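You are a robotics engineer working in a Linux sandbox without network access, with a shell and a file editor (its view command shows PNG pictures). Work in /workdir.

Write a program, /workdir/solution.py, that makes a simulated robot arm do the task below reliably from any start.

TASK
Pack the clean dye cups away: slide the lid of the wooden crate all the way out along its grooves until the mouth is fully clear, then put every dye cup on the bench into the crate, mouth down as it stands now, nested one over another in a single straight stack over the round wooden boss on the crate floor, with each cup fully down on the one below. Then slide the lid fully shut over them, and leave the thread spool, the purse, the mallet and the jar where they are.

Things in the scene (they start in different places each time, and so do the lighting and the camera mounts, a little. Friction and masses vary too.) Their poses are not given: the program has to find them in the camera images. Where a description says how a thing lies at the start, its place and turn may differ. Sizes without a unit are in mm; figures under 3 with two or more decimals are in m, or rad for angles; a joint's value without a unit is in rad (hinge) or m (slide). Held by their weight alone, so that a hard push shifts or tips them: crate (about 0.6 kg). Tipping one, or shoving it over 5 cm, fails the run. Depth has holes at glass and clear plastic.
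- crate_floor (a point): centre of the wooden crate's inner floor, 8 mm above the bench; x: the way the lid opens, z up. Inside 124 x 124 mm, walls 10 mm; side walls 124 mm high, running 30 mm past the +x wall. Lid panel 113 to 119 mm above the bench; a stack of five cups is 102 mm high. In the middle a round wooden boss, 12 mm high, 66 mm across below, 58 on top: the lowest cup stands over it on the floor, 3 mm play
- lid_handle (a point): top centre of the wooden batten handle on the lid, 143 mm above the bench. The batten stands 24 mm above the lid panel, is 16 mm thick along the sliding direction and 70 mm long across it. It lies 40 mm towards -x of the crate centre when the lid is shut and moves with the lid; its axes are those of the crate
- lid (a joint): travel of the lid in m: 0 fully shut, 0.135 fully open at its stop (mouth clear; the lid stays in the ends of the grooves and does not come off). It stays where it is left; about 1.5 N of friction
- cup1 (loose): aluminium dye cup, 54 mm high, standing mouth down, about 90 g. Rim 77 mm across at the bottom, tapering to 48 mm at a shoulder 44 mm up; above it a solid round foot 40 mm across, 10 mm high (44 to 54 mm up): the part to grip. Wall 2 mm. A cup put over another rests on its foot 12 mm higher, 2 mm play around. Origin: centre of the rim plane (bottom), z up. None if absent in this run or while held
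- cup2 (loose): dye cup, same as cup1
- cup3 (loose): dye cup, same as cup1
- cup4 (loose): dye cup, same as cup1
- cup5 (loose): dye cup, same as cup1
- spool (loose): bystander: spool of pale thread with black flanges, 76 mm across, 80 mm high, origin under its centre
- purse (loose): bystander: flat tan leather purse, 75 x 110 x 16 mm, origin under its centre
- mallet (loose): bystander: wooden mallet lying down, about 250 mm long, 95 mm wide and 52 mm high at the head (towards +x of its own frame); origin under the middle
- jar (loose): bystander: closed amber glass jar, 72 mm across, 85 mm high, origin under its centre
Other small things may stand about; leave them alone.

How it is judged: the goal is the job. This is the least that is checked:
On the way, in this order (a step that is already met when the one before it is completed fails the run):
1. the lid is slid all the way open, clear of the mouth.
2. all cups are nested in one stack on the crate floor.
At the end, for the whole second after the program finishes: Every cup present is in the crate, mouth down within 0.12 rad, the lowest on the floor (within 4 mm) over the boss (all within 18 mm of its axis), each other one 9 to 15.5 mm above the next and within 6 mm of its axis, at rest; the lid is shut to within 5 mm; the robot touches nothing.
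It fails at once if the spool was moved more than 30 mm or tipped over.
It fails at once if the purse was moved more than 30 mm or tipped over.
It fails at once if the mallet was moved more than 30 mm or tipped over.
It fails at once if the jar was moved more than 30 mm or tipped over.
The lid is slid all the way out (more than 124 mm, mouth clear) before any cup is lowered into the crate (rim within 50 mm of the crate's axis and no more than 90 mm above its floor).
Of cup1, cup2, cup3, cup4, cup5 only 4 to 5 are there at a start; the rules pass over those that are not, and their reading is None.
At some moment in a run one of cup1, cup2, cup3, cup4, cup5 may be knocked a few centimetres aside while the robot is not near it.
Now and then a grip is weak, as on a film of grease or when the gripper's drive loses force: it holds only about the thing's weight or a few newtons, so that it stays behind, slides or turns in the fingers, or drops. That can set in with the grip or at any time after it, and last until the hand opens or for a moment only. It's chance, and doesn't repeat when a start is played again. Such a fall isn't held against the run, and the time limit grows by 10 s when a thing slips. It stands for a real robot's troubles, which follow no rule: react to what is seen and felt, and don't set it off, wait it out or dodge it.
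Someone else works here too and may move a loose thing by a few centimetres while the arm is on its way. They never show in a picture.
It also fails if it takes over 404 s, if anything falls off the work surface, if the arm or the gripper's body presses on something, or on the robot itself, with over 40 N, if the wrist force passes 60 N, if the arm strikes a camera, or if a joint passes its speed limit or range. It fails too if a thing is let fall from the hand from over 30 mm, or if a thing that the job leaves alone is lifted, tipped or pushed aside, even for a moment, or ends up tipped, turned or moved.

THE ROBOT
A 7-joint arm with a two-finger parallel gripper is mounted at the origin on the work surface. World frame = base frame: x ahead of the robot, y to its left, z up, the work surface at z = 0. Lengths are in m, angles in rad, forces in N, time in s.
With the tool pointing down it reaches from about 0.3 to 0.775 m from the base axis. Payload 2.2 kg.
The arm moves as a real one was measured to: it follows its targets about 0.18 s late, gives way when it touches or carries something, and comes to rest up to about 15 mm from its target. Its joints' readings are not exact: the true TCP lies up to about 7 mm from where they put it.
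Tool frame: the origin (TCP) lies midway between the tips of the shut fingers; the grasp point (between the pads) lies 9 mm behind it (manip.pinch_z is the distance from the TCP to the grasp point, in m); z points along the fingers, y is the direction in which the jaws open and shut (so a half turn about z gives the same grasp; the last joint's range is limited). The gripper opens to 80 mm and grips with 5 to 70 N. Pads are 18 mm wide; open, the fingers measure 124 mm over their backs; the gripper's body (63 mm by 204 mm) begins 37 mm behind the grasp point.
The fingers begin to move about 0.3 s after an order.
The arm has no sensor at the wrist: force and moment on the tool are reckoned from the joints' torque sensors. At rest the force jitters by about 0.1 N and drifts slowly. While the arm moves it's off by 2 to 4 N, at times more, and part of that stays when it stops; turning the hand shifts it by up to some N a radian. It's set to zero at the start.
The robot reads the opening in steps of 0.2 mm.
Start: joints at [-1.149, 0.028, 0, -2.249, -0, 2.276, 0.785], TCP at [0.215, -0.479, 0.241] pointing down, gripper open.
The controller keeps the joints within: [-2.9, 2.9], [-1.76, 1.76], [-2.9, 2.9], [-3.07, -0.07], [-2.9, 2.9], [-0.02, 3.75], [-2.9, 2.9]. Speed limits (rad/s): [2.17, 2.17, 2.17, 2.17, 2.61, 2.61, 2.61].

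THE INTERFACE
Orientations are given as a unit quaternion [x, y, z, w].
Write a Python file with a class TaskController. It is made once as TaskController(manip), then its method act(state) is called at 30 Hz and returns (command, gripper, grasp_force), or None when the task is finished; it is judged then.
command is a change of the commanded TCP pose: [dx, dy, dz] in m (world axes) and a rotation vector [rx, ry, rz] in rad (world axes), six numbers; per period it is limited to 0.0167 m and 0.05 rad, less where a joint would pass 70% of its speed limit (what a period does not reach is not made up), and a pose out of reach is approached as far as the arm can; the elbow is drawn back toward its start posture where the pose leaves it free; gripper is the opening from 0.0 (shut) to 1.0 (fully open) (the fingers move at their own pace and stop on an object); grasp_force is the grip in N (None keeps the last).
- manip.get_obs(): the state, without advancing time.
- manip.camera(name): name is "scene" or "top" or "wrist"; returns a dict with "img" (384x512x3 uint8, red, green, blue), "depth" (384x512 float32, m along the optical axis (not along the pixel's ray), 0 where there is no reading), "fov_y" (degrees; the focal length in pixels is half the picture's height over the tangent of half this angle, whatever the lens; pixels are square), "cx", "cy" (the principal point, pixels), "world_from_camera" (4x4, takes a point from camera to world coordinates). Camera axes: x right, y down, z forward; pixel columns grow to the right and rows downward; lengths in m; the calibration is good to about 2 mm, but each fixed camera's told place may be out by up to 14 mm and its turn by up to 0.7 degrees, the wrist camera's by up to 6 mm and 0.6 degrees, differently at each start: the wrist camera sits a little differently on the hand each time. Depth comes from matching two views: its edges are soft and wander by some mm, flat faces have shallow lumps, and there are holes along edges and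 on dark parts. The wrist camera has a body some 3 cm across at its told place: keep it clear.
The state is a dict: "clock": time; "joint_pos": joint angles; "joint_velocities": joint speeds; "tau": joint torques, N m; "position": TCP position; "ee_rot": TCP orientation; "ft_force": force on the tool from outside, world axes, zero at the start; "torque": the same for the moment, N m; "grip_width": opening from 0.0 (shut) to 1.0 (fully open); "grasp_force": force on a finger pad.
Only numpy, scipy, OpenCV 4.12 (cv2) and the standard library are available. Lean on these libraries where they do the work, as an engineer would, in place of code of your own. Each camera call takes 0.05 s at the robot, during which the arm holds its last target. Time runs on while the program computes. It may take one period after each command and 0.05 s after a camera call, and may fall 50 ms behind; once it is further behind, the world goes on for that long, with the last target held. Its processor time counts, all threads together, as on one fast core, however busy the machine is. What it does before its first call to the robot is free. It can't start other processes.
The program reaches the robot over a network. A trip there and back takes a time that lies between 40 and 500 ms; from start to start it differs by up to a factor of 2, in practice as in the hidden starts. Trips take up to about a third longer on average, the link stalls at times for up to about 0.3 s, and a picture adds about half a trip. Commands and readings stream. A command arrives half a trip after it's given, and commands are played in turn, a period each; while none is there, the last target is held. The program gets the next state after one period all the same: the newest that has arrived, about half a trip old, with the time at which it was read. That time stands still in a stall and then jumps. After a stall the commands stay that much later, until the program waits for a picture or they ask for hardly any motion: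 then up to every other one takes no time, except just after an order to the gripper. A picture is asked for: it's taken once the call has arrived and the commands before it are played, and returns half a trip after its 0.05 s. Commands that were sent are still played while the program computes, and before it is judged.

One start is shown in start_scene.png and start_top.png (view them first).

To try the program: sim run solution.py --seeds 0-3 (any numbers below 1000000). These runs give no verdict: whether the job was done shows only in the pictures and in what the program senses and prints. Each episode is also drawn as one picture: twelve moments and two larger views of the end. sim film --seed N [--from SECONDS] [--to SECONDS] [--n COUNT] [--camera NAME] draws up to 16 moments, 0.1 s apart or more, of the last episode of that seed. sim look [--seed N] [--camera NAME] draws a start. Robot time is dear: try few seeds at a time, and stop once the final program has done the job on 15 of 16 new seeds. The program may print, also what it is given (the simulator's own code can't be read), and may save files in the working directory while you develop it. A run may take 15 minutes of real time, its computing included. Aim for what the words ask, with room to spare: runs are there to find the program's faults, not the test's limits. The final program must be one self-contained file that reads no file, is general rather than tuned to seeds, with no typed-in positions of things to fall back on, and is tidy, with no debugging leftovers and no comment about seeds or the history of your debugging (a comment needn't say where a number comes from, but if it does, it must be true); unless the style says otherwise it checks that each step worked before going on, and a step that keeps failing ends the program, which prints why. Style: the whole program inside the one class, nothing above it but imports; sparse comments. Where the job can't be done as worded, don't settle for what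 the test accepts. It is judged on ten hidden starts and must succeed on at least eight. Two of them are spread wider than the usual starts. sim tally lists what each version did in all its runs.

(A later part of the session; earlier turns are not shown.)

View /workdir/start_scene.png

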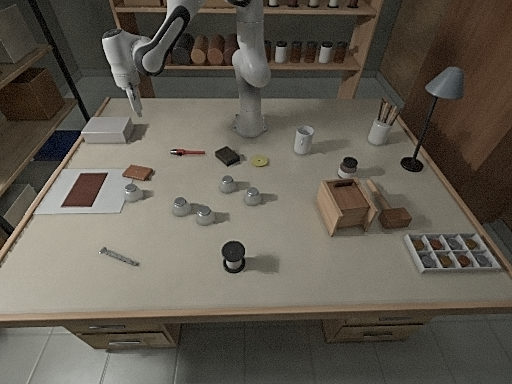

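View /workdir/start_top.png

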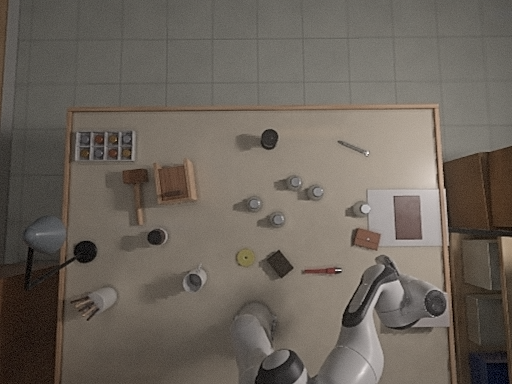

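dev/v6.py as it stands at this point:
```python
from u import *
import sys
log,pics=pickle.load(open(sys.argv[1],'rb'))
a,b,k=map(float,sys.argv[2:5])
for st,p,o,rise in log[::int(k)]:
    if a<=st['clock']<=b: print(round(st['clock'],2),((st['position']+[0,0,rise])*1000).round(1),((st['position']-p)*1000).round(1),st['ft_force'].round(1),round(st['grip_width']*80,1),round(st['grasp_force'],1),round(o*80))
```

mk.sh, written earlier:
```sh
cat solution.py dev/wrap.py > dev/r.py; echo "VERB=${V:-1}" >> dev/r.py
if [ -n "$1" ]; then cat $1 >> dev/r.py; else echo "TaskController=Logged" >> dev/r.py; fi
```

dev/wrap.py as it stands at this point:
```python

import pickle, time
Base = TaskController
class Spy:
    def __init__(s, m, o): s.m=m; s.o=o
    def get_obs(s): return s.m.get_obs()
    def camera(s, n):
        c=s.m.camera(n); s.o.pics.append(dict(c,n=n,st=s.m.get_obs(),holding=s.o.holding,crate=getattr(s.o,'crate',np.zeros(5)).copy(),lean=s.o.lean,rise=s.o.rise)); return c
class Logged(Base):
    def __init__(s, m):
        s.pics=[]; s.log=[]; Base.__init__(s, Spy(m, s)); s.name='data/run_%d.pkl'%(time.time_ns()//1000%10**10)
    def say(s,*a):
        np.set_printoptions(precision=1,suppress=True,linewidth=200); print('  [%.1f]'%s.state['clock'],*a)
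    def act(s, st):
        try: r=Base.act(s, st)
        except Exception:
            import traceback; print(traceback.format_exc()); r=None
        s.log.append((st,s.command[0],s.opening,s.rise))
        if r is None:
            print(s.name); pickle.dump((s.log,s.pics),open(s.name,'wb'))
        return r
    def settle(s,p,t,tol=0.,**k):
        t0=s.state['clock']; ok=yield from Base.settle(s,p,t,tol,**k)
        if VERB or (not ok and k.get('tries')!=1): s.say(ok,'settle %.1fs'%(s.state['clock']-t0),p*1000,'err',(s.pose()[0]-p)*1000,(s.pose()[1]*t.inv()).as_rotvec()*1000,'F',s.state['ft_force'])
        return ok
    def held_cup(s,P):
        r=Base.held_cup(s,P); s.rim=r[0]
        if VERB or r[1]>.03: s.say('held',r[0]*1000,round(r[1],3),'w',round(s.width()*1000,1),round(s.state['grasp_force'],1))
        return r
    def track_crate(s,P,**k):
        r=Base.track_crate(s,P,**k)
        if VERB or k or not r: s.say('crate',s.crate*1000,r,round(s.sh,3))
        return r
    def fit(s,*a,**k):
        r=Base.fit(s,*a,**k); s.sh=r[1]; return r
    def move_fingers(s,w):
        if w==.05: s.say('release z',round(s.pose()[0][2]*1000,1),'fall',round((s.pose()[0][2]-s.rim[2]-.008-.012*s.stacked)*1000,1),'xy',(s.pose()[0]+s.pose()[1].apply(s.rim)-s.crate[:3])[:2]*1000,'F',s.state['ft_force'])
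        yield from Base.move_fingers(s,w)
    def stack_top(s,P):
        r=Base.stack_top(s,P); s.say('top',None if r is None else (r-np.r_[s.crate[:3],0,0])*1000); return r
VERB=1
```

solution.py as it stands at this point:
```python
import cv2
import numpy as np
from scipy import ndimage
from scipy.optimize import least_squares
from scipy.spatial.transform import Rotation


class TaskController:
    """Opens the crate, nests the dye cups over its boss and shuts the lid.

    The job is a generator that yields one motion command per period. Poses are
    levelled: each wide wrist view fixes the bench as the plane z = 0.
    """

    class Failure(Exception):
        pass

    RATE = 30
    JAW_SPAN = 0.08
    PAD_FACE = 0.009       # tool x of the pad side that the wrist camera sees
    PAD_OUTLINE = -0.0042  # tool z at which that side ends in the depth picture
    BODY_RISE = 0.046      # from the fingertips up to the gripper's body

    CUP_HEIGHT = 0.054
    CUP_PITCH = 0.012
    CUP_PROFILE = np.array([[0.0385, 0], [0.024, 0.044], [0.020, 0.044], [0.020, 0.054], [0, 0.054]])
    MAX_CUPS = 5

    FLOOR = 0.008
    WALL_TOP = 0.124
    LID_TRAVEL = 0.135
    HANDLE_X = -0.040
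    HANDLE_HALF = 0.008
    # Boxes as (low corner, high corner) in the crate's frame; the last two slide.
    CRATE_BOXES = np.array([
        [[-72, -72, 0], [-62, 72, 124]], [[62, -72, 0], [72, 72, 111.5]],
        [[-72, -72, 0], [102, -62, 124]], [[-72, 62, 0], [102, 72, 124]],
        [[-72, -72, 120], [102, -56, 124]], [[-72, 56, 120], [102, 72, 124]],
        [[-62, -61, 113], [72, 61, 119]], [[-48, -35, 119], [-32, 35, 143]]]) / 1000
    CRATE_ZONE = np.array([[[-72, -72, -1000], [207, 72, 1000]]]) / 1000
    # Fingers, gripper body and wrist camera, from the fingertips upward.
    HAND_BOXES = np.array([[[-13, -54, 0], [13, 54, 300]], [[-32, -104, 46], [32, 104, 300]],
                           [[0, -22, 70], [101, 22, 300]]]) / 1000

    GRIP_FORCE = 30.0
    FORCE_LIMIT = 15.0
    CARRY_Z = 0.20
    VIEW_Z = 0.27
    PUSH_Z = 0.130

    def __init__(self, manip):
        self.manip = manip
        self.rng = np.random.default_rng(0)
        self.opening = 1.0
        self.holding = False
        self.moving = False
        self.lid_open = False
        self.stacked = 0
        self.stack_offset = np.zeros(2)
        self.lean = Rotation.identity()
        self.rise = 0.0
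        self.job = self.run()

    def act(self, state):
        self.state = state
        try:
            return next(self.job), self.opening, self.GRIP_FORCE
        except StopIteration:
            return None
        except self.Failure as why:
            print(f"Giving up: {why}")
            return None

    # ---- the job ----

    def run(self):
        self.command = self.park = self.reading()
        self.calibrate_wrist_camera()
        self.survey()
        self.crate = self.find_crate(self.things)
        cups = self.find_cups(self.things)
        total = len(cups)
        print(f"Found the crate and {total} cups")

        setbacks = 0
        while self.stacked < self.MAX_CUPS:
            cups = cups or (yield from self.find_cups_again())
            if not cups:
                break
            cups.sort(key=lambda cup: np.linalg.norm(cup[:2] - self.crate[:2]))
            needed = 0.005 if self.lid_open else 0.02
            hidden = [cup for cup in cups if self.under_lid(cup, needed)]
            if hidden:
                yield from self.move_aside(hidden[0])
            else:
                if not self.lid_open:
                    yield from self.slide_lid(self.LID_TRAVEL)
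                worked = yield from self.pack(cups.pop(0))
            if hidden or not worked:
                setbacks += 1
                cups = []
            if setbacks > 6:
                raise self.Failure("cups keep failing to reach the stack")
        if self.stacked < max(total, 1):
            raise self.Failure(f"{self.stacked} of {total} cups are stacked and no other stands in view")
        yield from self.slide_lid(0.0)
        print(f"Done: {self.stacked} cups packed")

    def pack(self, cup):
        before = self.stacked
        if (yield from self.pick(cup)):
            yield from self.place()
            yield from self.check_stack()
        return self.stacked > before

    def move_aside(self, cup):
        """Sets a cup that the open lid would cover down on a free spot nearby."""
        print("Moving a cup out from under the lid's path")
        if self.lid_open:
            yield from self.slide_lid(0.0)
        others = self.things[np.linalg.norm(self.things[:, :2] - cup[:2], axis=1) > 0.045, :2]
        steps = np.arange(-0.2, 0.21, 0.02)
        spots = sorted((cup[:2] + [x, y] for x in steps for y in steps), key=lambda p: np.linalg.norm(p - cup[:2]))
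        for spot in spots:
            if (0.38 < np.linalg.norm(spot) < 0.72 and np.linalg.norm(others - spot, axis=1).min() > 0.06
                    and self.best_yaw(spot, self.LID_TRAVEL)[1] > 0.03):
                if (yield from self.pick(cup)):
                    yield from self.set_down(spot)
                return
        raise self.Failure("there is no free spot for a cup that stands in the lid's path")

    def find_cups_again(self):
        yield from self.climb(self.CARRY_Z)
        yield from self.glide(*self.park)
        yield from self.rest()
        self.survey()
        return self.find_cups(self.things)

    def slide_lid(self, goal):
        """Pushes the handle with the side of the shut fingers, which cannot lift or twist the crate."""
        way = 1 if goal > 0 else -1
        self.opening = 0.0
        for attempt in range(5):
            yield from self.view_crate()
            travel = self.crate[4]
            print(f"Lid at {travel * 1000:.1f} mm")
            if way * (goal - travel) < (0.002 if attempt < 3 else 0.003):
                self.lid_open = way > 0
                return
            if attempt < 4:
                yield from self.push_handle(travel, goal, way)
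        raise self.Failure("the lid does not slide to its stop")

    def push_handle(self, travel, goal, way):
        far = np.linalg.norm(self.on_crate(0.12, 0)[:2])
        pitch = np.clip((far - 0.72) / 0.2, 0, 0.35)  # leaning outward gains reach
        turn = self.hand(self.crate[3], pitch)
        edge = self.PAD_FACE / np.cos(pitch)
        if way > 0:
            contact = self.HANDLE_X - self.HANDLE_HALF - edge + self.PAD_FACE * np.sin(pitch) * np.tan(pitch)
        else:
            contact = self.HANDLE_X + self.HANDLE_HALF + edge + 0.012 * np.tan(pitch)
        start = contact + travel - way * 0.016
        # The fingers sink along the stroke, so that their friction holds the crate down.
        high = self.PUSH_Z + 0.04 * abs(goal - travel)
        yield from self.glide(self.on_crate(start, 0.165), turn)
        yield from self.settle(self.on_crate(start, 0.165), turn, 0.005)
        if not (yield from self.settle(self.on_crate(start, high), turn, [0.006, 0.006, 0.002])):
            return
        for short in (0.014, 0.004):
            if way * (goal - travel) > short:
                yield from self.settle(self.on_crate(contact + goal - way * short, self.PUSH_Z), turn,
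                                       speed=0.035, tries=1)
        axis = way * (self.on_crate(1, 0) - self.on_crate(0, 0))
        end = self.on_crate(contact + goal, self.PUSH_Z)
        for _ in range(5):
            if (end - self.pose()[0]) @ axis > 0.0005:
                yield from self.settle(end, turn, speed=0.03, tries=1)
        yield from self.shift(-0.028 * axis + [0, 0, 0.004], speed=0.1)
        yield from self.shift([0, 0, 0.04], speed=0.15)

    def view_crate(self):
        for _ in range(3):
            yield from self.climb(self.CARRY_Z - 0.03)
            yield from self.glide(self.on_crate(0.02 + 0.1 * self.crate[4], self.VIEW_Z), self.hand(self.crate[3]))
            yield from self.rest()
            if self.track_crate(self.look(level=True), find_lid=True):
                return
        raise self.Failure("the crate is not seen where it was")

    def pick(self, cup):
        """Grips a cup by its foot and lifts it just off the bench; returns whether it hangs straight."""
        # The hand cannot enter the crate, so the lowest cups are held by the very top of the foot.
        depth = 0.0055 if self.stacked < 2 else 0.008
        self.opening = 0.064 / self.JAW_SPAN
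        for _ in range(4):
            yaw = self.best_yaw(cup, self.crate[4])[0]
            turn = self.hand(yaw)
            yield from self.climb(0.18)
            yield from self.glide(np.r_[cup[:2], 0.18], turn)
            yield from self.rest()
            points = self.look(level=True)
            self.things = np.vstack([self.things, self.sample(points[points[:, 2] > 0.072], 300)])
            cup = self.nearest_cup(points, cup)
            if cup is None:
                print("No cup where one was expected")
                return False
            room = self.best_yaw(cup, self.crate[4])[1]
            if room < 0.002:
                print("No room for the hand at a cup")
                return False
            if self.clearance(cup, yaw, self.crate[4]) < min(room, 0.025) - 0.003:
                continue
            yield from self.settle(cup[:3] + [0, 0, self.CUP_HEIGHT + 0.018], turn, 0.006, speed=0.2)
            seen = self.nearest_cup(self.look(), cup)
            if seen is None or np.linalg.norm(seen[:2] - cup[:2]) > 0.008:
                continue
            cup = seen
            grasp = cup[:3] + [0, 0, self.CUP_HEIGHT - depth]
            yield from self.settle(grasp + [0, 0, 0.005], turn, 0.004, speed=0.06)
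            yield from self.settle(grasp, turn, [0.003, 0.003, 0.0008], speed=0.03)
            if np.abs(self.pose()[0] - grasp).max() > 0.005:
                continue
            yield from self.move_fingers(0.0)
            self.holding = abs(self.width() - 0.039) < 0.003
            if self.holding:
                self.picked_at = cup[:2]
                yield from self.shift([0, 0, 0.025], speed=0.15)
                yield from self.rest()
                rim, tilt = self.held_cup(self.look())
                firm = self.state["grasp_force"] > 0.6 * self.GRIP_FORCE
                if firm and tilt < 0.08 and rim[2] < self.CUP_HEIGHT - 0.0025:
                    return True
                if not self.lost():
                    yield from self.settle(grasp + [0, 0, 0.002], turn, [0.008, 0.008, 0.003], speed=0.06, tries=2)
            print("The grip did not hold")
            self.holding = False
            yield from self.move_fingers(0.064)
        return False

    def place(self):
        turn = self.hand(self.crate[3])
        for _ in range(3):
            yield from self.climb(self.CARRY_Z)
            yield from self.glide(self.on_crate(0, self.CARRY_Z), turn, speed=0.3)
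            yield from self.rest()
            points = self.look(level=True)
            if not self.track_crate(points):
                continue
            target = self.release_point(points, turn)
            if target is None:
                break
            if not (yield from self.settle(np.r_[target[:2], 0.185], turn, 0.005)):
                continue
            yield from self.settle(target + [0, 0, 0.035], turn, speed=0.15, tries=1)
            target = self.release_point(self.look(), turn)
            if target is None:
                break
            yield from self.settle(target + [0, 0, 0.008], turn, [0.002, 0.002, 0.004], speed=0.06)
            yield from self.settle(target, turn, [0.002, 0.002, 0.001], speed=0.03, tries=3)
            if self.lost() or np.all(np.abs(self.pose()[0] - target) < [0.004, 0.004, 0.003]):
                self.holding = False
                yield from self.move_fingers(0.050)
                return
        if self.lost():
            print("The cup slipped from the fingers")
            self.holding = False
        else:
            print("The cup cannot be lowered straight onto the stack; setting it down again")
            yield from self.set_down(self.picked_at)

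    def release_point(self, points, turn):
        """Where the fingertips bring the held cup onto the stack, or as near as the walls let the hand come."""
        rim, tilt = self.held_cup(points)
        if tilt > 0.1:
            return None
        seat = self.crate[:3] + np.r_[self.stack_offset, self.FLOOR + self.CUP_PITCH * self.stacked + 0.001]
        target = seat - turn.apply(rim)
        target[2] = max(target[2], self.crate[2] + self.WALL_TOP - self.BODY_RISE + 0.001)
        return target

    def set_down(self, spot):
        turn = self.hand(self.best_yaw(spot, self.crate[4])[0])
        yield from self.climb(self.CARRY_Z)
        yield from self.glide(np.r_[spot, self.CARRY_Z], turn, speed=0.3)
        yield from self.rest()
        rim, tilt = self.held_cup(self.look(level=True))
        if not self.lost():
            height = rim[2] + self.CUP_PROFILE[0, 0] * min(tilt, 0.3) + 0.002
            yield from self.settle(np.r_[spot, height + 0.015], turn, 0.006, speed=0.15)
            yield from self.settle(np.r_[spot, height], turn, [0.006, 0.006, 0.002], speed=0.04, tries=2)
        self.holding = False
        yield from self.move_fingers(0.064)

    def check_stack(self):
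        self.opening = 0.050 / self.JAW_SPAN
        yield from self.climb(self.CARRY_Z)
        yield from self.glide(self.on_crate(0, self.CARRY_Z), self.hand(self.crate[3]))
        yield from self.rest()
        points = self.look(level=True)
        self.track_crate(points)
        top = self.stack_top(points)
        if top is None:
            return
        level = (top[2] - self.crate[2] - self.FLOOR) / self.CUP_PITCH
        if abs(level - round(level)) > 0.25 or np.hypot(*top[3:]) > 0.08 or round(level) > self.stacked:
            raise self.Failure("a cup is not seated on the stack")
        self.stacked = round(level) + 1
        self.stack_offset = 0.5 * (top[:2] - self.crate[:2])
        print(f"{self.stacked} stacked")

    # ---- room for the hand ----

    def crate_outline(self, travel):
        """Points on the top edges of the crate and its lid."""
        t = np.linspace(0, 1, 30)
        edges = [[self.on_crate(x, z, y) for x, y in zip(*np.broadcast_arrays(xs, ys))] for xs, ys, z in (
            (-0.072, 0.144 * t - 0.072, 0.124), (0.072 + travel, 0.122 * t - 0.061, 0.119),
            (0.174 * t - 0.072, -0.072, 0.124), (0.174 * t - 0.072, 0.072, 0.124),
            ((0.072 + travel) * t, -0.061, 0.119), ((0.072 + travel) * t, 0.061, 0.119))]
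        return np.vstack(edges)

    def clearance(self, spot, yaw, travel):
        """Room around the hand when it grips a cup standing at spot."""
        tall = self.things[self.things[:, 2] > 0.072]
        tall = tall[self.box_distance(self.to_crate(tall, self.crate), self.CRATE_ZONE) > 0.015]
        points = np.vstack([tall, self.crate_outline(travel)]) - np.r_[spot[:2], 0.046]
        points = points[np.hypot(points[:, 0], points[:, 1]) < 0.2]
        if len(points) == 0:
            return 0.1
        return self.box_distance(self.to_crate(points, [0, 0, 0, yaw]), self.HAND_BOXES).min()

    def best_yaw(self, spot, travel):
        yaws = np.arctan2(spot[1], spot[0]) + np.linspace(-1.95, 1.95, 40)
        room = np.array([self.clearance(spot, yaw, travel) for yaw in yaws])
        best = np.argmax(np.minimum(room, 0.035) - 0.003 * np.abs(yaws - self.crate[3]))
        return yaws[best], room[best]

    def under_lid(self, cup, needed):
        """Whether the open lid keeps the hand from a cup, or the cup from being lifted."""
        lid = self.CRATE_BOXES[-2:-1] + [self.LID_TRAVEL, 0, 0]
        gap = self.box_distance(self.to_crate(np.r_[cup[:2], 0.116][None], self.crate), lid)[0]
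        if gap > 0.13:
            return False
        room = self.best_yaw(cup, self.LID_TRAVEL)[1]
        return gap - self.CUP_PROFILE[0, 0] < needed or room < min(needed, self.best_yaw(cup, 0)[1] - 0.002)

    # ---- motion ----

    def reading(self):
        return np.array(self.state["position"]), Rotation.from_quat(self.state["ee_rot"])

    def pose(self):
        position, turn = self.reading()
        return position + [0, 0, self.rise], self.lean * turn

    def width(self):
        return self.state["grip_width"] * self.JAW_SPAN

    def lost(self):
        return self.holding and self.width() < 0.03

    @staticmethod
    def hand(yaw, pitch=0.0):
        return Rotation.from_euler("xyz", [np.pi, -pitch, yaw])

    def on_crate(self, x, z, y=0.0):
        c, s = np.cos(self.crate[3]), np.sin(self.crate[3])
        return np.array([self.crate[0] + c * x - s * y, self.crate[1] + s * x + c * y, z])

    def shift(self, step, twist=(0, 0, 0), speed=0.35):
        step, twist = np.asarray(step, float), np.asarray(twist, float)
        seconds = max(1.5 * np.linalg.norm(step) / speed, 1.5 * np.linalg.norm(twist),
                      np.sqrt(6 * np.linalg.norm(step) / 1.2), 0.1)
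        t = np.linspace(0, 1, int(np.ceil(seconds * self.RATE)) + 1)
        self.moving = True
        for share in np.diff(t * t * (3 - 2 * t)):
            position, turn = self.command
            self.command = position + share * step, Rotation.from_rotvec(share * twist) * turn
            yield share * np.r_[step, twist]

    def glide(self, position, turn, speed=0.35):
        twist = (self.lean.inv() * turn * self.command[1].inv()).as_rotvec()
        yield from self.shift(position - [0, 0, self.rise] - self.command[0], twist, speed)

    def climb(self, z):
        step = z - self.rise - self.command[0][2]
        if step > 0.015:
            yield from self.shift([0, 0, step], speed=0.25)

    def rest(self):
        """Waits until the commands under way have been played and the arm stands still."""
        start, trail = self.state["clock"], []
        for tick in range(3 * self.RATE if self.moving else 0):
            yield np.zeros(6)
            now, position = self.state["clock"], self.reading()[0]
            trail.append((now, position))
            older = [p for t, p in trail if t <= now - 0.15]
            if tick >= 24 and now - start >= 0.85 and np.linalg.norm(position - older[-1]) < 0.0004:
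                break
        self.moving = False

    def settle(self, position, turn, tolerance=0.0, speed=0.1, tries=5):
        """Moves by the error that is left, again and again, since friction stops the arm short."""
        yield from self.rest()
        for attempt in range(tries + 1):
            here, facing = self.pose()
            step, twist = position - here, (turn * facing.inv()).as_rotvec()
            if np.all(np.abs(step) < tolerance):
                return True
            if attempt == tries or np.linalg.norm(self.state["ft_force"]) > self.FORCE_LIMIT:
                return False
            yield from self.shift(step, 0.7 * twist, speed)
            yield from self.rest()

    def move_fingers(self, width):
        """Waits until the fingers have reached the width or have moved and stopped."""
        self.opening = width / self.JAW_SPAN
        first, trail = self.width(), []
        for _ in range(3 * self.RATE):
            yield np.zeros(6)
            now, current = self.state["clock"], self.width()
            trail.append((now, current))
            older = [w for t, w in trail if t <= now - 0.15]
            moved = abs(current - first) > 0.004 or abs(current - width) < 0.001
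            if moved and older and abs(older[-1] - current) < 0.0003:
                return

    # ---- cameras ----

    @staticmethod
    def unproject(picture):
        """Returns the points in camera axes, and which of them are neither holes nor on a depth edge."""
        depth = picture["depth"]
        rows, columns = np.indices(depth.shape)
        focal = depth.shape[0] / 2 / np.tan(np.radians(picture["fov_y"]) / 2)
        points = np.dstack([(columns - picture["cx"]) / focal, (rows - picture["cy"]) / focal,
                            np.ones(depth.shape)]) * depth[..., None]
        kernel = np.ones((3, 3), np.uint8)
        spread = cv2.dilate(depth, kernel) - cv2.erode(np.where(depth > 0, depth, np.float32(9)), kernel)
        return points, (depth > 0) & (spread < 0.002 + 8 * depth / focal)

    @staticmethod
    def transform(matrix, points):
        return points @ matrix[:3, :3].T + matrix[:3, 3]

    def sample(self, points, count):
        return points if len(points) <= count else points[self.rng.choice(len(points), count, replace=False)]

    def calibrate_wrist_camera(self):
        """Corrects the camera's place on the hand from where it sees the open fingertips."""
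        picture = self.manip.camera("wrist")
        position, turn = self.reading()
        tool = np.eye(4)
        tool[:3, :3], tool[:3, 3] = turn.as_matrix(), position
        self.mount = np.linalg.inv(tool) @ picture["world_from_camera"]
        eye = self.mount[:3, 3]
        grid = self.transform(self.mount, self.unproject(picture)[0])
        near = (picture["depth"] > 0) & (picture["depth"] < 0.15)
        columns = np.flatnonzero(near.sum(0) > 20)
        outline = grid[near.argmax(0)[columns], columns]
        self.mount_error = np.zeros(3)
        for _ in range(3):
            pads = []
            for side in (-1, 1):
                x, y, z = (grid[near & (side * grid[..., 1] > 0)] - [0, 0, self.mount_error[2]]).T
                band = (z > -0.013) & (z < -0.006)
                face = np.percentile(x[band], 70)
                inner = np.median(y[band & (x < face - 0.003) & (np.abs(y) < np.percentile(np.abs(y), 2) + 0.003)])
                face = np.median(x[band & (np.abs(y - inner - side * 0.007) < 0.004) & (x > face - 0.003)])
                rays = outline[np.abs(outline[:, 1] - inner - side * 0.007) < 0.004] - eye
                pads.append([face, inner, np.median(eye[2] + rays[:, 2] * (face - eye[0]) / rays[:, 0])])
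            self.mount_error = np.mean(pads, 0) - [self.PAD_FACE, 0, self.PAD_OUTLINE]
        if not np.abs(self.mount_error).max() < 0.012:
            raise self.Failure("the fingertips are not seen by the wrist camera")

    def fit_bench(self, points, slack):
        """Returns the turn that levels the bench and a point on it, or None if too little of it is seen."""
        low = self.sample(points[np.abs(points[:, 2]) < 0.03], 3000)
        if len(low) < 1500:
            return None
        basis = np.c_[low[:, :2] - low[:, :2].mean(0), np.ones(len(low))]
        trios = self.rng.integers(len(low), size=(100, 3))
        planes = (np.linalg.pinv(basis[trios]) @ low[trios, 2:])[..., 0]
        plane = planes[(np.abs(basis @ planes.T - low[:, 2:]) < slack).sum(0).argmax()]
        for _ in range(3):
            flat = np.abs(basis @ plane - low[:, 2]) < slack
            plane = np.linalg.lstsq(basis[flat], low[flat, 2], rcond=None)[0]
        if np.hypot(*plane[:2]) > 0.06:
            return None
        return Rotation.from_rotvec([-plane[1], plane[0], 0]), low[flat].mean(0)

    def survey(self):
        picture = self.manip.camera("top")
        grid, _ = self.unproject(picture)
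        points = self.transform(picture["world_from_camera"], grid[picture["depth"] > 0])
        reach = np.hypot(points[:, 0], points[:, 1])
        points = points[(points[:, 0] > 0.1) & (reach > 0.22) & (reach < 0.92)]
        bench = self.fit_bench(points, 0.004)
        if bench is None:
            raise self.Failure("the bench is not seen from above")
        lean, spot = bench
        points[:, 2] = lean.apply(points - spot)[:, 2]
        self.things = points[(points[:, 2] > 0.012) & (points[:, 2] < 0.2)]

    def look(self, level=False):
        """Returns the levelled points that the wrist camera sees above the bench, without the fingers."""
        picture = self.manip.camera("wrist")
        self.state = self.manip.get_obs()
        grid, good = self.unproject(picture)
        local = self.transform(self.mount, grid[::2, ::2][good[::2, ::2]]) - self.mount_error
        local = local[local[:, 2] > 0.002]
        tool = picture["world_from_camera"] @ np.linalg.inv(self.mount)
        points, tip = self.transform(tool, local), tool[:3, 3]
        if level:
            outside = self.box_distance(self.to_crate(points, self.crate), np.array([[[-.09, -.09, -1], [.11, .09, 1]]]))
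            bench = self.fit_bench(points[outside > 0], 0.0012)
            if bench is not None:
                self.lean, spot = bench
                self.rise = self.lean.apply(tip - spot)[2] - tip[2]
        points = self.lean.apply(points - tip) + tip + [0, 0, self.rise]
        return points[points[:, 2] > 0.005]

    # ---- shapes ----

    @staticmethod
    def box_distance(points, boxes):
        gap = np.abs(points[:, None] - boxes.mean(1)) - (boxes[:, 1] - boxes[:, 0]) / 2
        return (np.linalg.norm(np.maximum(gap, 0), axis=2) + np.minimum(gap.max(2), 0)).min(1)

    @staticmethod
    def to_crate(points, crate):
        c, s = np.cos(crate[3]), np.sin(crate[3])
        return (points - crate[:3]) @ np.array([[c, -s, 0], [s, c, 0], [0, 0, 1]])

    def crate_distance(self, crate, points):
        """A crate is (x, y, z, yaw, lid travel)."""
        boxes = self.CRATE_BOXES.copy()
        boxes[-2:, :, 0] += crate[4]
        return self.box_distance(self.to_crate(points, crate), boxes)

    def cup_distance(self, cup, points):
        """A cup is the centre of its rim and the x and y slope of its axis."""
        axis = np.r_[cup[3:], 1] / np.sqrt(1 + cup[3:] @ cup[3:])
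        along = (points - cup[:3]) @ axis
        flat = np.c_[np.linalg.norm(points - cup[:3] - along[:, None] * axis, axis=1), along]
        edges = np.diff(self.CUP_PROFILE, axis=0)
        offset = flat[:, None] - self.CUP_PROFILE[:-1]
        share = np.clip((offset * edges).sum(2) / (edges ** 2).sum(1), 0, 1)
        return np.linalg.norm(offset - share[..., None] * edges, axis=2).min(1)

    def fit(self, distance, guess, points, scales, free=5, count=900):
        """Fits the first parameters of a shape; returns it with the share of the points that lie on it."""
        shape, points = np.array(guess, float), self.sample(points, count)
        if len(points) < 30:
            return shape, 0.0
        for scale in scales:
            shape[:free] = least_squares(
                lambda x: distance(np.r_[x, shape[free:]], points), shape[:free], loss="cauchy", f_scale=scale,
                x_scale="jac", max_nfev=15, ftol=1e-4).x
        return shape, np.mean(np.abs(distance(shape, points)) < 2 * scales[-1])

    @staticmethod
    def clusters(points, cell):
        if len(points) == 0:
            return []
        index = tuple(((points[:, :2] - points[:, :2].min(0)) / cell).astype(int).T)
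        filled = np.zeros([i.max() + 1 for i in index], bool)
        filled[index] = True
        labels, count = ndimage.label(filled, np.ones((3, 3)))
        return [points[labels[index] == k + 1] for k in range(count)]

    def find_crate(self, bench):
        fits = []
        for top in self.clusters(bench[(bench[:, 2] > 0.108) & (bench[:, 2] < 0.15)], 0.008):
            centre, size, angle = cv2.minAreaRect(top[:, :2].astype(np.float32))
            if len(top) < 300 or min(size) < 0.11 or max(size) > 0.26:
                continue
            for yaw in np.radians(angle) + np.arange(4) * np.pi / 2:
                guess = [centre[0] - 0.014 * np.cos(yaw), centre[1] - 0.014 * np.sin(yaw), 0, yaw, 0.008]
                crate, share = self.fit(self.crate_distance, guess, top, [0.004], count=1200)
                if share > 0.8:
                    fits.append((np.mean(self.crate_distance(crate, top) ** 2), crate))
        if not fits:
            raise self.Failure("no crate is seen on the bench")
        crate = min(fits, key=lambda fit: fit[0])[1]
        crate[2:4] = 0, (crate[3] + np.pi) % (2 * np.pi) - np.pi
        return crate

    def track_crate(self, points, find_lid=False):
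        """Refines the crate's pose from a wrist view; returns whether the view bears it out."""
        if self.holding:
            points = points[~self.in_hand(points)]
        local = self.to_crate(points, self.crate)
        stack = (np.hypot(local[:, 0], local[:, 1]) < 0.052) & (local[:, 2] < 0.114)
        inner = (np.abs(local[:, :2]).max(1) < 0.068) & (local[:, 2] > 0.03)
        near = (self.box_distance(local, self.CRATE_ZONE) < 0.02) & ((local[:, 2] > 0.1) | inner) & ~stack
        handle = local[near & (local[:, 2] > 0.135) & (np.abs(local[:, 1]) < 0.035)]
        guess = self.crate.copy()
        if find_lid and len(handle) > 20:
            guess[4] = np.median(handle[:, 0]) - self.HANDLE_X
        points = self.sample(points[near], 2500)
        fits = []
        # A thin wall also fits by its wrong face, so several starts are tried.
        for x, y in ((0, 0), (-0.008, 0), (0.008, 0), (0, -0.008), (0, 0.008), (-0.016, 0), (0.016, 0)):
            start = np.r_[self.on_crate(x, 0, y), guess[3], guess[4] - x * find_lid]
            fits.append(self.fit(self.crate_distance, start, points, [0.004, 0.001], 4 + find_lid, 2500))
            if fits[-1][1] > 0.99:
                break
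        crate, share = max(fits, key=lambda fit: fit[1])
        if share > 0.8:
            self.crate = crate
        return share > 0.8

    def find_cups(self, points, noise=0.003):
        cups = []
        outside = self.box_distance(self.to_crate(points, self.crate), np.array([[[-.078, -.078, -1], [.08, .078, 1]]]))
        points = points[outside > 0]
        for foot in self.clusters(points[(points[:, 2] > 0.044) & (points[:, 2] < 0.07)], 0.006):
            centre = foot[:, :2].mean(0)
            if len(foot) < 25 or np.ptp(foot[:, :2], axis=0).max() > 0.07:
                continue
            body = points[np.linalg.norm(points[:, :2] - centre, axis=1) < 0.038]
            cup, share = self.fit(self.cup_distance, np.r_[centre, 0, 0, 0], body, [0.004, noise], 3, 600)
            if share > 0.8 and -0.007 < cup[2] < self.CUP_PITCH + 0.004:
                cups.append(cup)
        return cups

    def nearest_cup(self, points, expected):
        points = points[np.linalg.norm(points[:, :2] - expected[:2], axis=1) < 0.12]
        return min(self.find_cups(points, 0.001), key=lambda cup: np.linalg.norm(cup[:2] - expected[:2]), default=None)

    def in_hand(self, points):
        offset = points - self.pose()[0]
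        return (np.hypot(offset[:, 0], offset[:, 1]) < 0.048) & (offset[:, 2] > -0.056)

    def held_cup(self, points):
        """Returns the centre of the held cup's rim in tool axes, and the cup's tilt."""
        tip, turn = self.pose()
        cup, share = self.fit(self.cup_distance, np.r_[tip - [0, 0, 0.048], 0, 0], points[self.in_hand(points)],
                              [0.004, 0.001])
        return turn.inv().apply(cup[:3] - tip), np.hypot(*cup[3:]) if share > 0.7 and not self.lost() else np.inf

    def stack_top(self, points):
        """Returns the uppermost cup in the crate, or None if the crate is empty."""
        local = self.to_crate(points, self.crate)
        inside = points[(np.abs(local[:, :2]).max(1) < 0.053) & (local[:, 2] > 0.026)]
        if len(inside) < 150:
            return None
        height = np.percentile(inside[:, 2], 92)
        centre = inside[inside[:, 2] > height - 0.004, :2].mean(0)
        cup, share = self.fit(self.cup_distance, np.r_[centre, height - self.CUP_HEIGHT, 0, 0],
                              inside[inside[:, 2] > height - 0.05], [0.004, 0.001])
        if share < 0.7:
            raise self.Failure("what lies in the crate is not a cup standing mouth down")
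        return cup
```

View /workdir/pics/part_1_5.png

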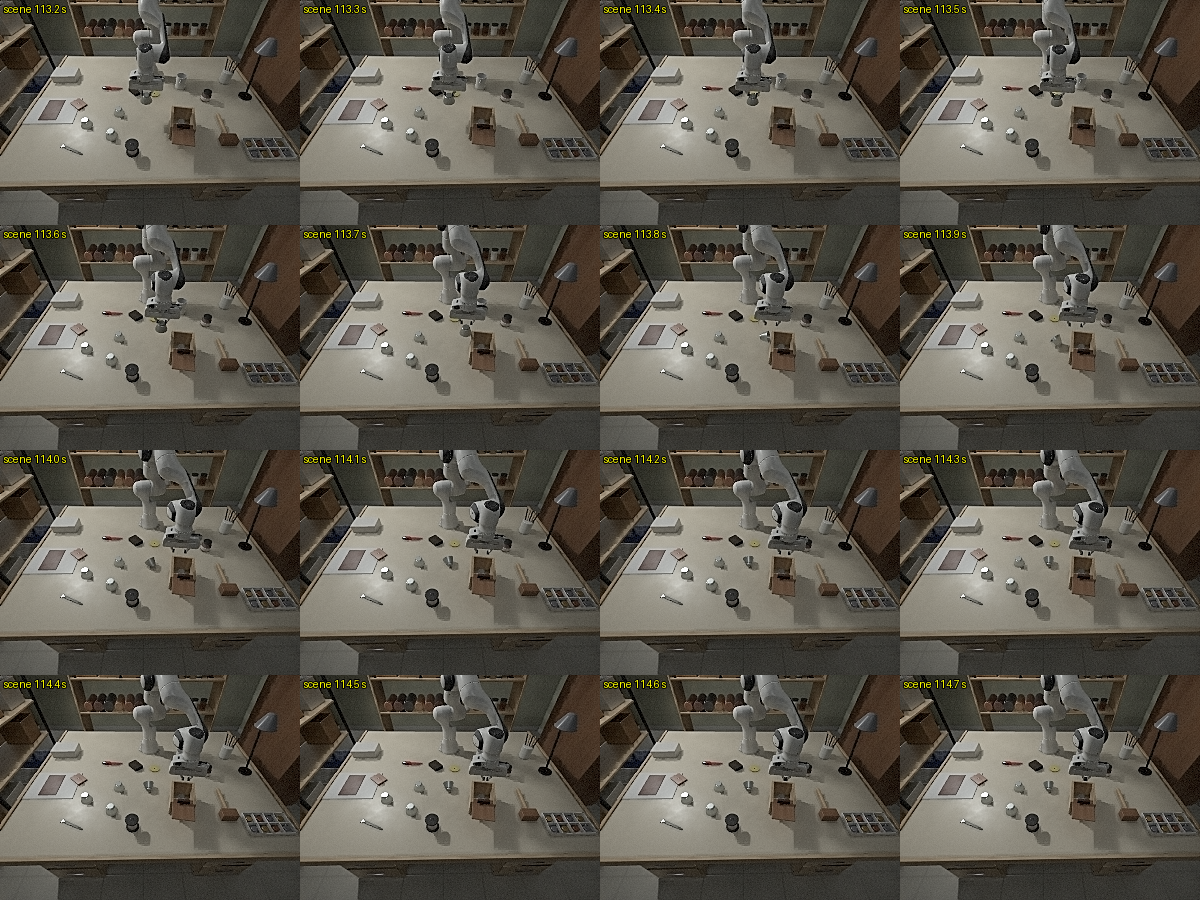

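```bash
cd /workdir; python3 - <<'E'
s=open('solution.py').read()
def rep(a,b):
    global s
    assert a in s,a
    s=s.replace(a,b)
def between(a,b,new):
    global s
    i=s.index(a);j=s.index(b,i);s=s[:i]+new+s[j:]
between("        setbacks = 0\n","        if self.stacked < max(total","""        setbacks = 0
        while self.stacked < self.MAX_CUPS:
            cups = cups or (yield from self.find_cups_again())
            cups.sort(key=lambda cup: np.linalg.norm(cup[:2] - self.crate[:2]))
            covered = [cup for cup in cups if not self.lid_open and self.under_lid(cup, 0.02)]
            if covered:
                yield from self.move_aside(covered[0])
            elif cups:
                if not self.lid_open:
                    yield from self.slide_lid(self.LID_TRAVEL)
                if (yield from self.pack(cups.pop(0))):
                    continue
            elif self.lid_open and self.stacked < total:
                print("A cup is missing; looking under the lid")
                yield from self.slide_lid(0.0)
            else:
                break
            cups, setbacks = [], setbacks + 1
            if setbacks > 6:
                raise self.Failure("cups keep failing to reach the stack")
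""")
rep("""        if self.lid_open:
            yield from self.slide_lid(0.0)
        others""","""        yield from self.slide_lid(0.0) if self.lid_open else self.view_crate()
        others""")
rep("self.best_yaw(spot, self.LID_TRAVEL)[1] > 0.03)","self.best_yaw(spot, self.LID_TRAVEL)[1] > 0.04)")
between("    def push_handle","    def view_crate",'''    def push_handle(self, travel, goal, way):
        pitch = np.clip((np.linalg.norm(self.on_crate(0.12, 0)) - 0.72) / 0.2, 0, 0.35)  # leaning gains reach
        turn = self.hand(self.crate[3], pitch)
        if way > 0:
            contact = self.HANDLE_X - self.HANDLE_HALF - self.PAD_FACE * np.cos(pitch)
        else:
            contact = self.HANDLE_X + self.HANDLE_HALF + self.PAD_FACE / np.cos(pitch) + 0.012 * np.tan(pitch)
        start = contact + travel - way * 0.016
        height = self.PUSH_Z - way * (0.0015 + self.PAD_FACE * np.sin(pitch))
        yield from self.glide(self.on_crate(start, 0.165), turn)
        yield from self.settle(self.on_crate(start, 0.165), turn, 0.005)
        if not (yield from self.settle(self.on_crate(start, height), turn, [0.007, 0.007, 0.0015])):
            return
        # The crate slides almost as easily as its lid: the fingers sink as they push, to hold it down.
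        axis = way * (self.on_crate(1, 0) - self.on_crate(0, 0))
        for short in (0.014, 0.004, 0, 0, 0, 0):
            left = (self.on_crate(contact + goal, 0) - self.pose()[0]) @ axis - short
            if left > 0.0005 and not self.pressing():
                yield from self.shift(left * (axis - [0, 0, 0.04]), speed=0.035)
                yield from self.rest()
        yield from self.shift(-0.028 * axis + [0, 0, 0.005], speed=0.1)
        yield from self.shift([0, 0, 0.04], speed=0.15)

''')
rep("PUSH_Z = 0.130","PUSH_Z = 0.1355")
rep('''np.linalg.norm(self.state["ft_force"]) > self.FORCE_LIMIT:''',"self.pressing():")
rep("FORCE_LIMIT = 15.0","FORCE_LIMIT = 14.0")
rep('''    def lost(self):''','''    def pressing(self):
        return np.linalg.norm(self.state["ft_force"] - self.idle_force) > self.FORCE_LIMIT

    def firm(self):
        return self.state["grasp_force"] > 0.6 * self.GRIP_FORCE

    def lost(self):''')
rep('''                firm = self.state["grasp_force"] > 0.6 * self.GRIP_FORCE
                if firm and''','''                if self.firm() and''')
rep("""        if level:
""","""        if level:
            self.idle_force = np.array(self.state["ft_force"])
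""")
rep("        self.rise = 0.0\n","        self.rise = 0.0\n        self.idle_force = np.zeros(3)\n")
rep("""            yield from self.climb(self.CARRY_Z)
            yield from self.glide(self.on_crate(0, self.CARRY_Z), turn, speed=0.3)
""","""            yield from self.climb(self.CARRY_Z)
            if not self.firm():
                break
            yield from self.glide(self.on_crate(0, self.CARRY_Z), turn, speed=0.3)
""")
rep('print("The cup cannot be lowered straight onto the stack; setting it down again")','print("The cup is badly held or does not go onto the stack; setting it down again")')
rep('''                print("No cup where one was expected")
                return False
''','''                print("No upright cup where one was expected")
                return False
            if self.lid_open and self.under_lid(cup, 0.005):
                yield from self.move_aside(cup)
                return False
''')
rep('''        yield from self.shift(position - [0, 0, self.rise] - self.command[0], twist, speed)
''','''        if abs(self.heading(position, turn) - self.heading(*self.command) - twist[2]) > np.pi:
            twist *= 1 - 2 * np.pi / np.linalg.norm(twist)
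        yield from self.shift(position - [0, 0, self.rise] - self.command[0], twist, speed)
''')
rep('''    def on_crate(''','''    @staticmethod
    def heading(position, turn):
        """The hand's yaw, unwrapped to lie within the range of the last joint."""
        x, y, _ = turn.apply([1, 0, 0])
        lowest = np.arctan2(position[1], position[0]) - 0.75 * np.pi
        return lowest + (np.arctan2(y, x) - lowest) % (2 * np.pi)

    def on_crate(''')
rep("np.linspace(-1.95, 1.95, 40)","np.arange(-1.95, 3.4, 0.1)")
rep("self.CRATE_ZONE) > 0.015]","self.CRATE_ZONE) > 0.03]")
open('solution.py','w').write(s)
E
cat > dev/inj.py <<'E'
class TaskController(Logged):
    # drop on arrival over the crate, or in mid descent
    plan=['hover','hover','mid','hover','hover']
    trig=None
    def place(s):
        s.trig=s.plan.pop(0) if s.plan else None
        yield from Logged.place(s)
        s.trig=None
    def act(s,st):
        r=Logged.act(s,st)
        near=r is not None and s.trig and np.linalg.norm(st['position'][:2]-s.crate[:2])<.012
        if near and (s.trig=='hover' or s.command[0][2]<.16):
            s.say('INJECT',s.trig,(st['position']-s.crate[:3])*1000); s.trig=None; s.t_open=12
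        if r is not None and getattr(s,'t_open',0)>0:
            s.t_open-=1; return r[0],.6,r[2]
        return r
E
V=0 sh mk.sh dev/inj.py;  sim run dev/r.py --seeds 1,6
```

```text
seed 1: ran (52.18 s, 1.87 s of it while the program computed)
  peaks (forces smoothed over 0.04 s; joint_speed as a share of its limit): {'wrist_N': 2.69, 'joint_speed': 0.31}; upsets: ['cup4 knocked at 34.6 s']
  printed:
    Found the crate and 4 cups
      [6.7] crate [448.3 308.   -0.1 179.    6.3] True 0.997
    Lid at 6.3 mm
      [24.9] crate [448.1 307.9  -0.1 175.2 135.1] True 0.996
    Lid at 135.1 mm
      [40.3] INJECT hover [ -5.3  -8.9 203.6]
      [41.6] held [ 0.1  0.1 48. ] inf w 38.1 0.0
    The cup is badly held or does not go onto the stack; setting it down again
      [45.4] held [ 0.4 -0.5 48. ] inf w 0.5 0.0
      [50.1] top [ 20.3  22.   15.6 147.2 138.4]
    Giving up: a cup is not seated on the stack
    data/run_8200032412.pkl
seed 6: ran (51.14 s, 1.36 s of it while the program computed)
  peaks (forces smoothed over 0.04 s; joint_speed as a share of its limit): {'wrist_N': 2.65, 'joint_speed': 0.36}; upsets: ['cup1 knocked at 17.1 s']
  printed:
    Found the crate and 4 cups
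      [7.1] crate [ 528.6  314.1    0.5 -113.    20. ] True 0.998
    Lid at 20.0 mm
      [24.1] crate [ 528.5  313.7    0.5 -111.7  136.2] True 0.996
    Lid at 136.2 mm
      [40.1] INJECT hover [ -9.8  -4.4 200.4]
      [41.2] held [ 0.2 -0.3 48. ] inf w 44.6 0.0
    The cup is badly held or does not go onto the stack; setting it down again
      [44.5] held [ 0.6 -0.3 48. ] inf w 0.5 0.0
      [49.1] top [ 26.4  17.2  15.2 168.4 104.7]
    Giving up: a cup is not seated on the stack
    data/run_8200032412.pkl
seed 1 drawn, picture: /workdir/pics/film_30_1.png
seed 6 drawn, picture: /workdir/pics/film_30_6.png
2 run
```

```bash
cd /workdir; sim film --seed 6 --from 40.6 --to 42.1 --n 16 --camera wrist; ls data/run_82*; cd dev; python3 v6.py ../data/run_8200032412.pkl 39.8 42.5 3
```

View /workdir/pics/part_2_6.png

```text
picture: /workdir/pics/part_2_6.png
data/run_8200032412.pkl
39.83 [473.6 205.6 194.9] [  25.4 -102.    -5.1] [ 0.9  5.8 -1.8] 38.6 30.0 0
39.93 [463.5 230.3 196.3] [ 15.3 -77.7  -3.7] [ 4.2  5.9 -0.9] 38.6 30.0 0
40.03 [455.2 252.7 198.5] [  7.1 -55.2  -1.5] [ 3.4  6.4 -1.1] 38.6 30.0 0
40.13 [449.2 272.2 200.1] [  1.1 -35.7   0.1] [ 1.9  8.8 -0.5] 38.6 30.0 0
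40.23 [445.1 287.9 200.5] [ -3.  -20.    0.5] [0.3 8.2 1.1] 38.6 30.0 0
40.33 [442.9 299.  200.1] [-5.3 -8.9  0.1] [ 1.5  8.4 -1.5] 38.6 30.0 0
40.43 [442.  305.  199.2] [-6.1 -3.  -0.8] [ 1.8  9.1 -0.6] 38.6 30.0 0
40.53 [442.4 306.8 198.4] [-5.8 -1.1 -1.6] [ 2.8  8.2 -0.8] 38.6 30.0 0
40.63 [443.3 306.3 198.1] [-4.8 -1.6 -1.9] [3.6 7.6 0.1] 38.6 30.0 0
40.73 [444.1 305.4 198.1] [-4.  -2.5 -1.9] [ 2.5  7.8 -1.2] 38.6 30.0 0
40.83 [444.5 305.1 198.2] [-3.6 -2.8 -1.8] [ 2.9  8.7 -1.6] 38.6 30.0 0
40.93 [444.6 305.1 198.1] [-3.6 -2.5 -1.8] [ 3.2  8.6 -1.3] 38.6 30.0 0
42.26 [445.8 305.7 199.2] [-3.7  3.8 -0.7] [1.8 8.6 1.2] 0.5 0.0 0
42.36 [445.8 305.7 199.2] [-6.2 15.5 -0.7] [1.9 8.6 1.2] 0.5 0.0 0
42.46 [445.8 305.7 199.2] [-9.7 32.3 -0.7] [1.8 8.7 1.2] 0.5 0.0 0
```

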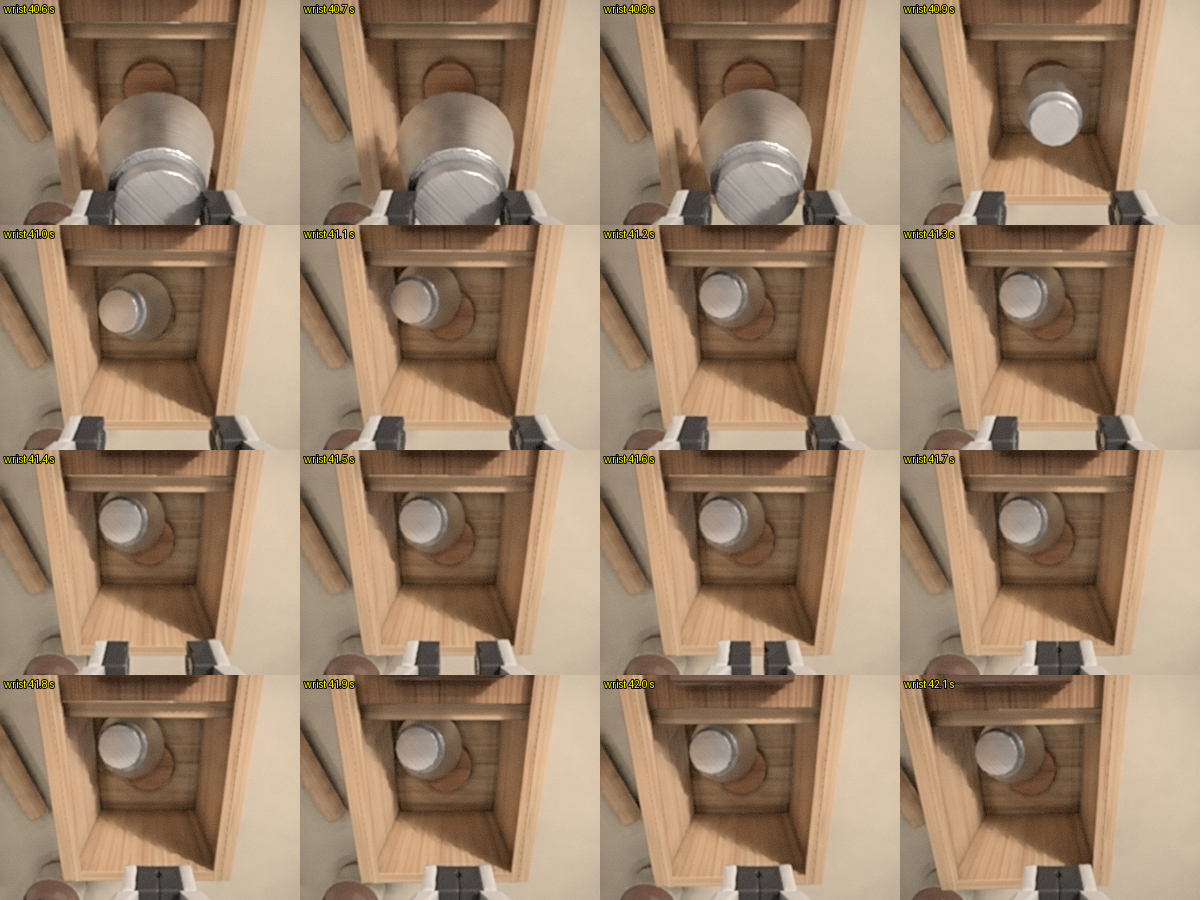

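```bash
cd /workdir; python3 - <<'E'
s=open('solution.py').read()
def rep(a,b):
    global s
    assert a in s,a
    s=s.replace(a,b)
rep("self.settle(np.r_[target[:2], 0.185], turn, 0.005)","self.settle(np.r_[target[:2], self.CARRY_Z], turn, [0.007, 0.007, 0.015])")
rep("""            yield from self.settle(target + [0, 0, 0.035], turn, speed=0.15, tries=1)
""","""            yield from self.settle(target + [0, 0, 0.03], turn, speed=0.2, tries=1)
""")
open('solution.py','w').write(s)
E
sed -i "s/plan=\['hover','hover','mid','hover','hover'\]/plan=[None,'hover','hover','mid','hover']/; s/s.t_open=12/s.t_open=25/" dev/inj.py; sed -i "s/time.time_ns()\/\/1000%10\*\*10/(time.time_ns()+int.from_bytes(__import__('os').urandom(3),'big'))%10**10/" dev/wrap.py
V=0 sh mk.sh dev/inj.py;  sim run dev/r.py --seeds 1,8
```

```text
seed 1: ran (166.14 s, 2.16 s of it while the program computed)
  peaks (forces smoothed over 0.04 s; joint_speed as a share of its limit): {'wrist_N': 2.66, 'joint_speed': 0.31}; upsets: ['cup4 knocked at 34.6 s']
  printed:
    Found the crate and 4 cups
      [6.7] crate [448.3 308.   -0.1 179.    6.3] True 0.997
    Lid at 6.3 mm
      [24.9] crate [448.1 307.8  -0.1 174.8 134.1] True 0.999
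    Lid at 134.1 mm
      [48.6] release z 79.4 fall 22.1 xy [-0.8 -0.4] F [3.3 8.  0.2]
      [52.2] top [-0.5 -0.2  8.6 -0.9  1.2]
    1 stacked
      [68.6] INJECT hover [  8.1  -6.2 201. ]
      [69.9] held [ 1.4 -0.6 48. ] inf w 48.0 0.0
    The cup is badly held or does not go onto the stack; setting it down again
      [74.4] held [-0.8  0.2 48. ] inf w 0.5 0.0
      [79.9] top [ 0.1 -0.1 20.6 -4.6 -3.4]
    2 stacked
      [98.9] INJECT hover [ -7.6  -7.9 203.4]
      [100.2] held [ 0.6 -0.6 48. ] inf w 48.0 0.0
    The cup is badly held or does not go onto the stack; setting it down again
      [105.0] held [-0.6 -0.2 48. ] inf w 0.5 0.0
      [111.0] top [-0.3  0.3 32.6  2.7  1.5]
    3 stacked
      [130.9] INJECT mid [ -3.1  -3.3 202.6]
      [132.7] held [-5.8 -5.2 70.1] inf w 25.0 0.0
    The cup slipped from the fingers
      [135.0] top [-1.8 -1.  44.5 -6.6  1.3]
    4 stacked
      [145.4] crate [448.3 307.8  -0.1 174.  135.8] True 0.996
    Lid at 135.8 mm
      [164.4] crate [448.2 307.9  -0.1 174.5   0. ] True 0.998
    Lid at 0.0 mm
    Done: 4 cups packed
    data/run_5953187164.pkl
seed 8: ran (172.22 s, 2.32 s of it while the program computed)
  peaks (forces smoothed over 0.04 s; joint_speed as a share of its limit): {'wrist_N': 2.61, 'joint_speed': 0.32}; upsets: ['cup4 knocked at 13.5 s', 'cup1 was moved 16 mm at 51.1 s']
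  printed:
    Found the crate and 5 cups
      [7.0] crate [528.7 217.8   0.   92.   17.5] True 0.998
    Lid at 17.5 mm
      [24.4] crate [528.9 218.   -0.1  88.2 135.4] True 0.998
    Lid at 135.4 mm
      [45.7] release z 78.6 fall 21.6 xy [ 0.2 -1. ] F [ 5.7  1.2 -1.8]
      [49.1] top [ 1.1 -0.8  8.6 -6.9  6.5]
    1 stacked
      [63.8] INJECT hover [ -8.5  -5.7 202.7]
      [65.0] held [ 0.2 -0.2 48. ] inf w 48.0 0.0
    The cup is badly held or does not go onto the stack; setting it down again
      [68.6] held [ 0.4 -0.3 48. ] inf w 0.5 0.0
      [73.5] top [-1.4 -1.7 20.4 -7.7  6.6]
    2 stacked
      [89.7] INJECT hover [ -9.8  -4.4 202.6]
      [90.9] held [ 0.3 -0.5 48. ] inf w 48.0 0.0
    The cup is badly held or does not go onto the stack; setting it down again
      [94.9] held [ 0.   0.2 48. ] inf w 0.5 0.0
      [100.0] top [-2.4 -1.8 32.6 -2.8 11. ]
    3 stacked
      [117.8] INJECT mid [ -4.   -2.  202.3]
      [119.5] held [-6.9 -4.  71.6] inf w 27.4 0.0
    The cup slipped from the fingers
      [121.7] top [-3.2 -2.5 44.4 -1.9  0.3]
    4 stacked
      [139.6] INJECT hover [ -8.6  -6.4 203.8]
      [140.8] held [ 0.7 -0.7 48. ] inf w 48.0 0.0
    The cup is badly held or does not go onto the stack; setting it down again
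      [146.0] held [-1.4  0.2 48. ] inf w 0.5 0.0
      [152.0] top [-1.6 -0.6 56.5 -3.1  2.2]
    5 stacked
      [154.2] crate [528.8 218.    0.   88.3 134.8] True 0.998
    Lid at 134.8 mm
      [170.4] crate [528.4 217.9   0.   90.    0.5] True 0.996
    Lid at 0.5 mm
    Done: 5 cups packed
    data/run_6039126175.pkl
seed 1 drawn, picture: /workdir/pics/film_32_1.png
seed 8 drawn, picture: /workdir/pics/film_32_8.png
2 run
```

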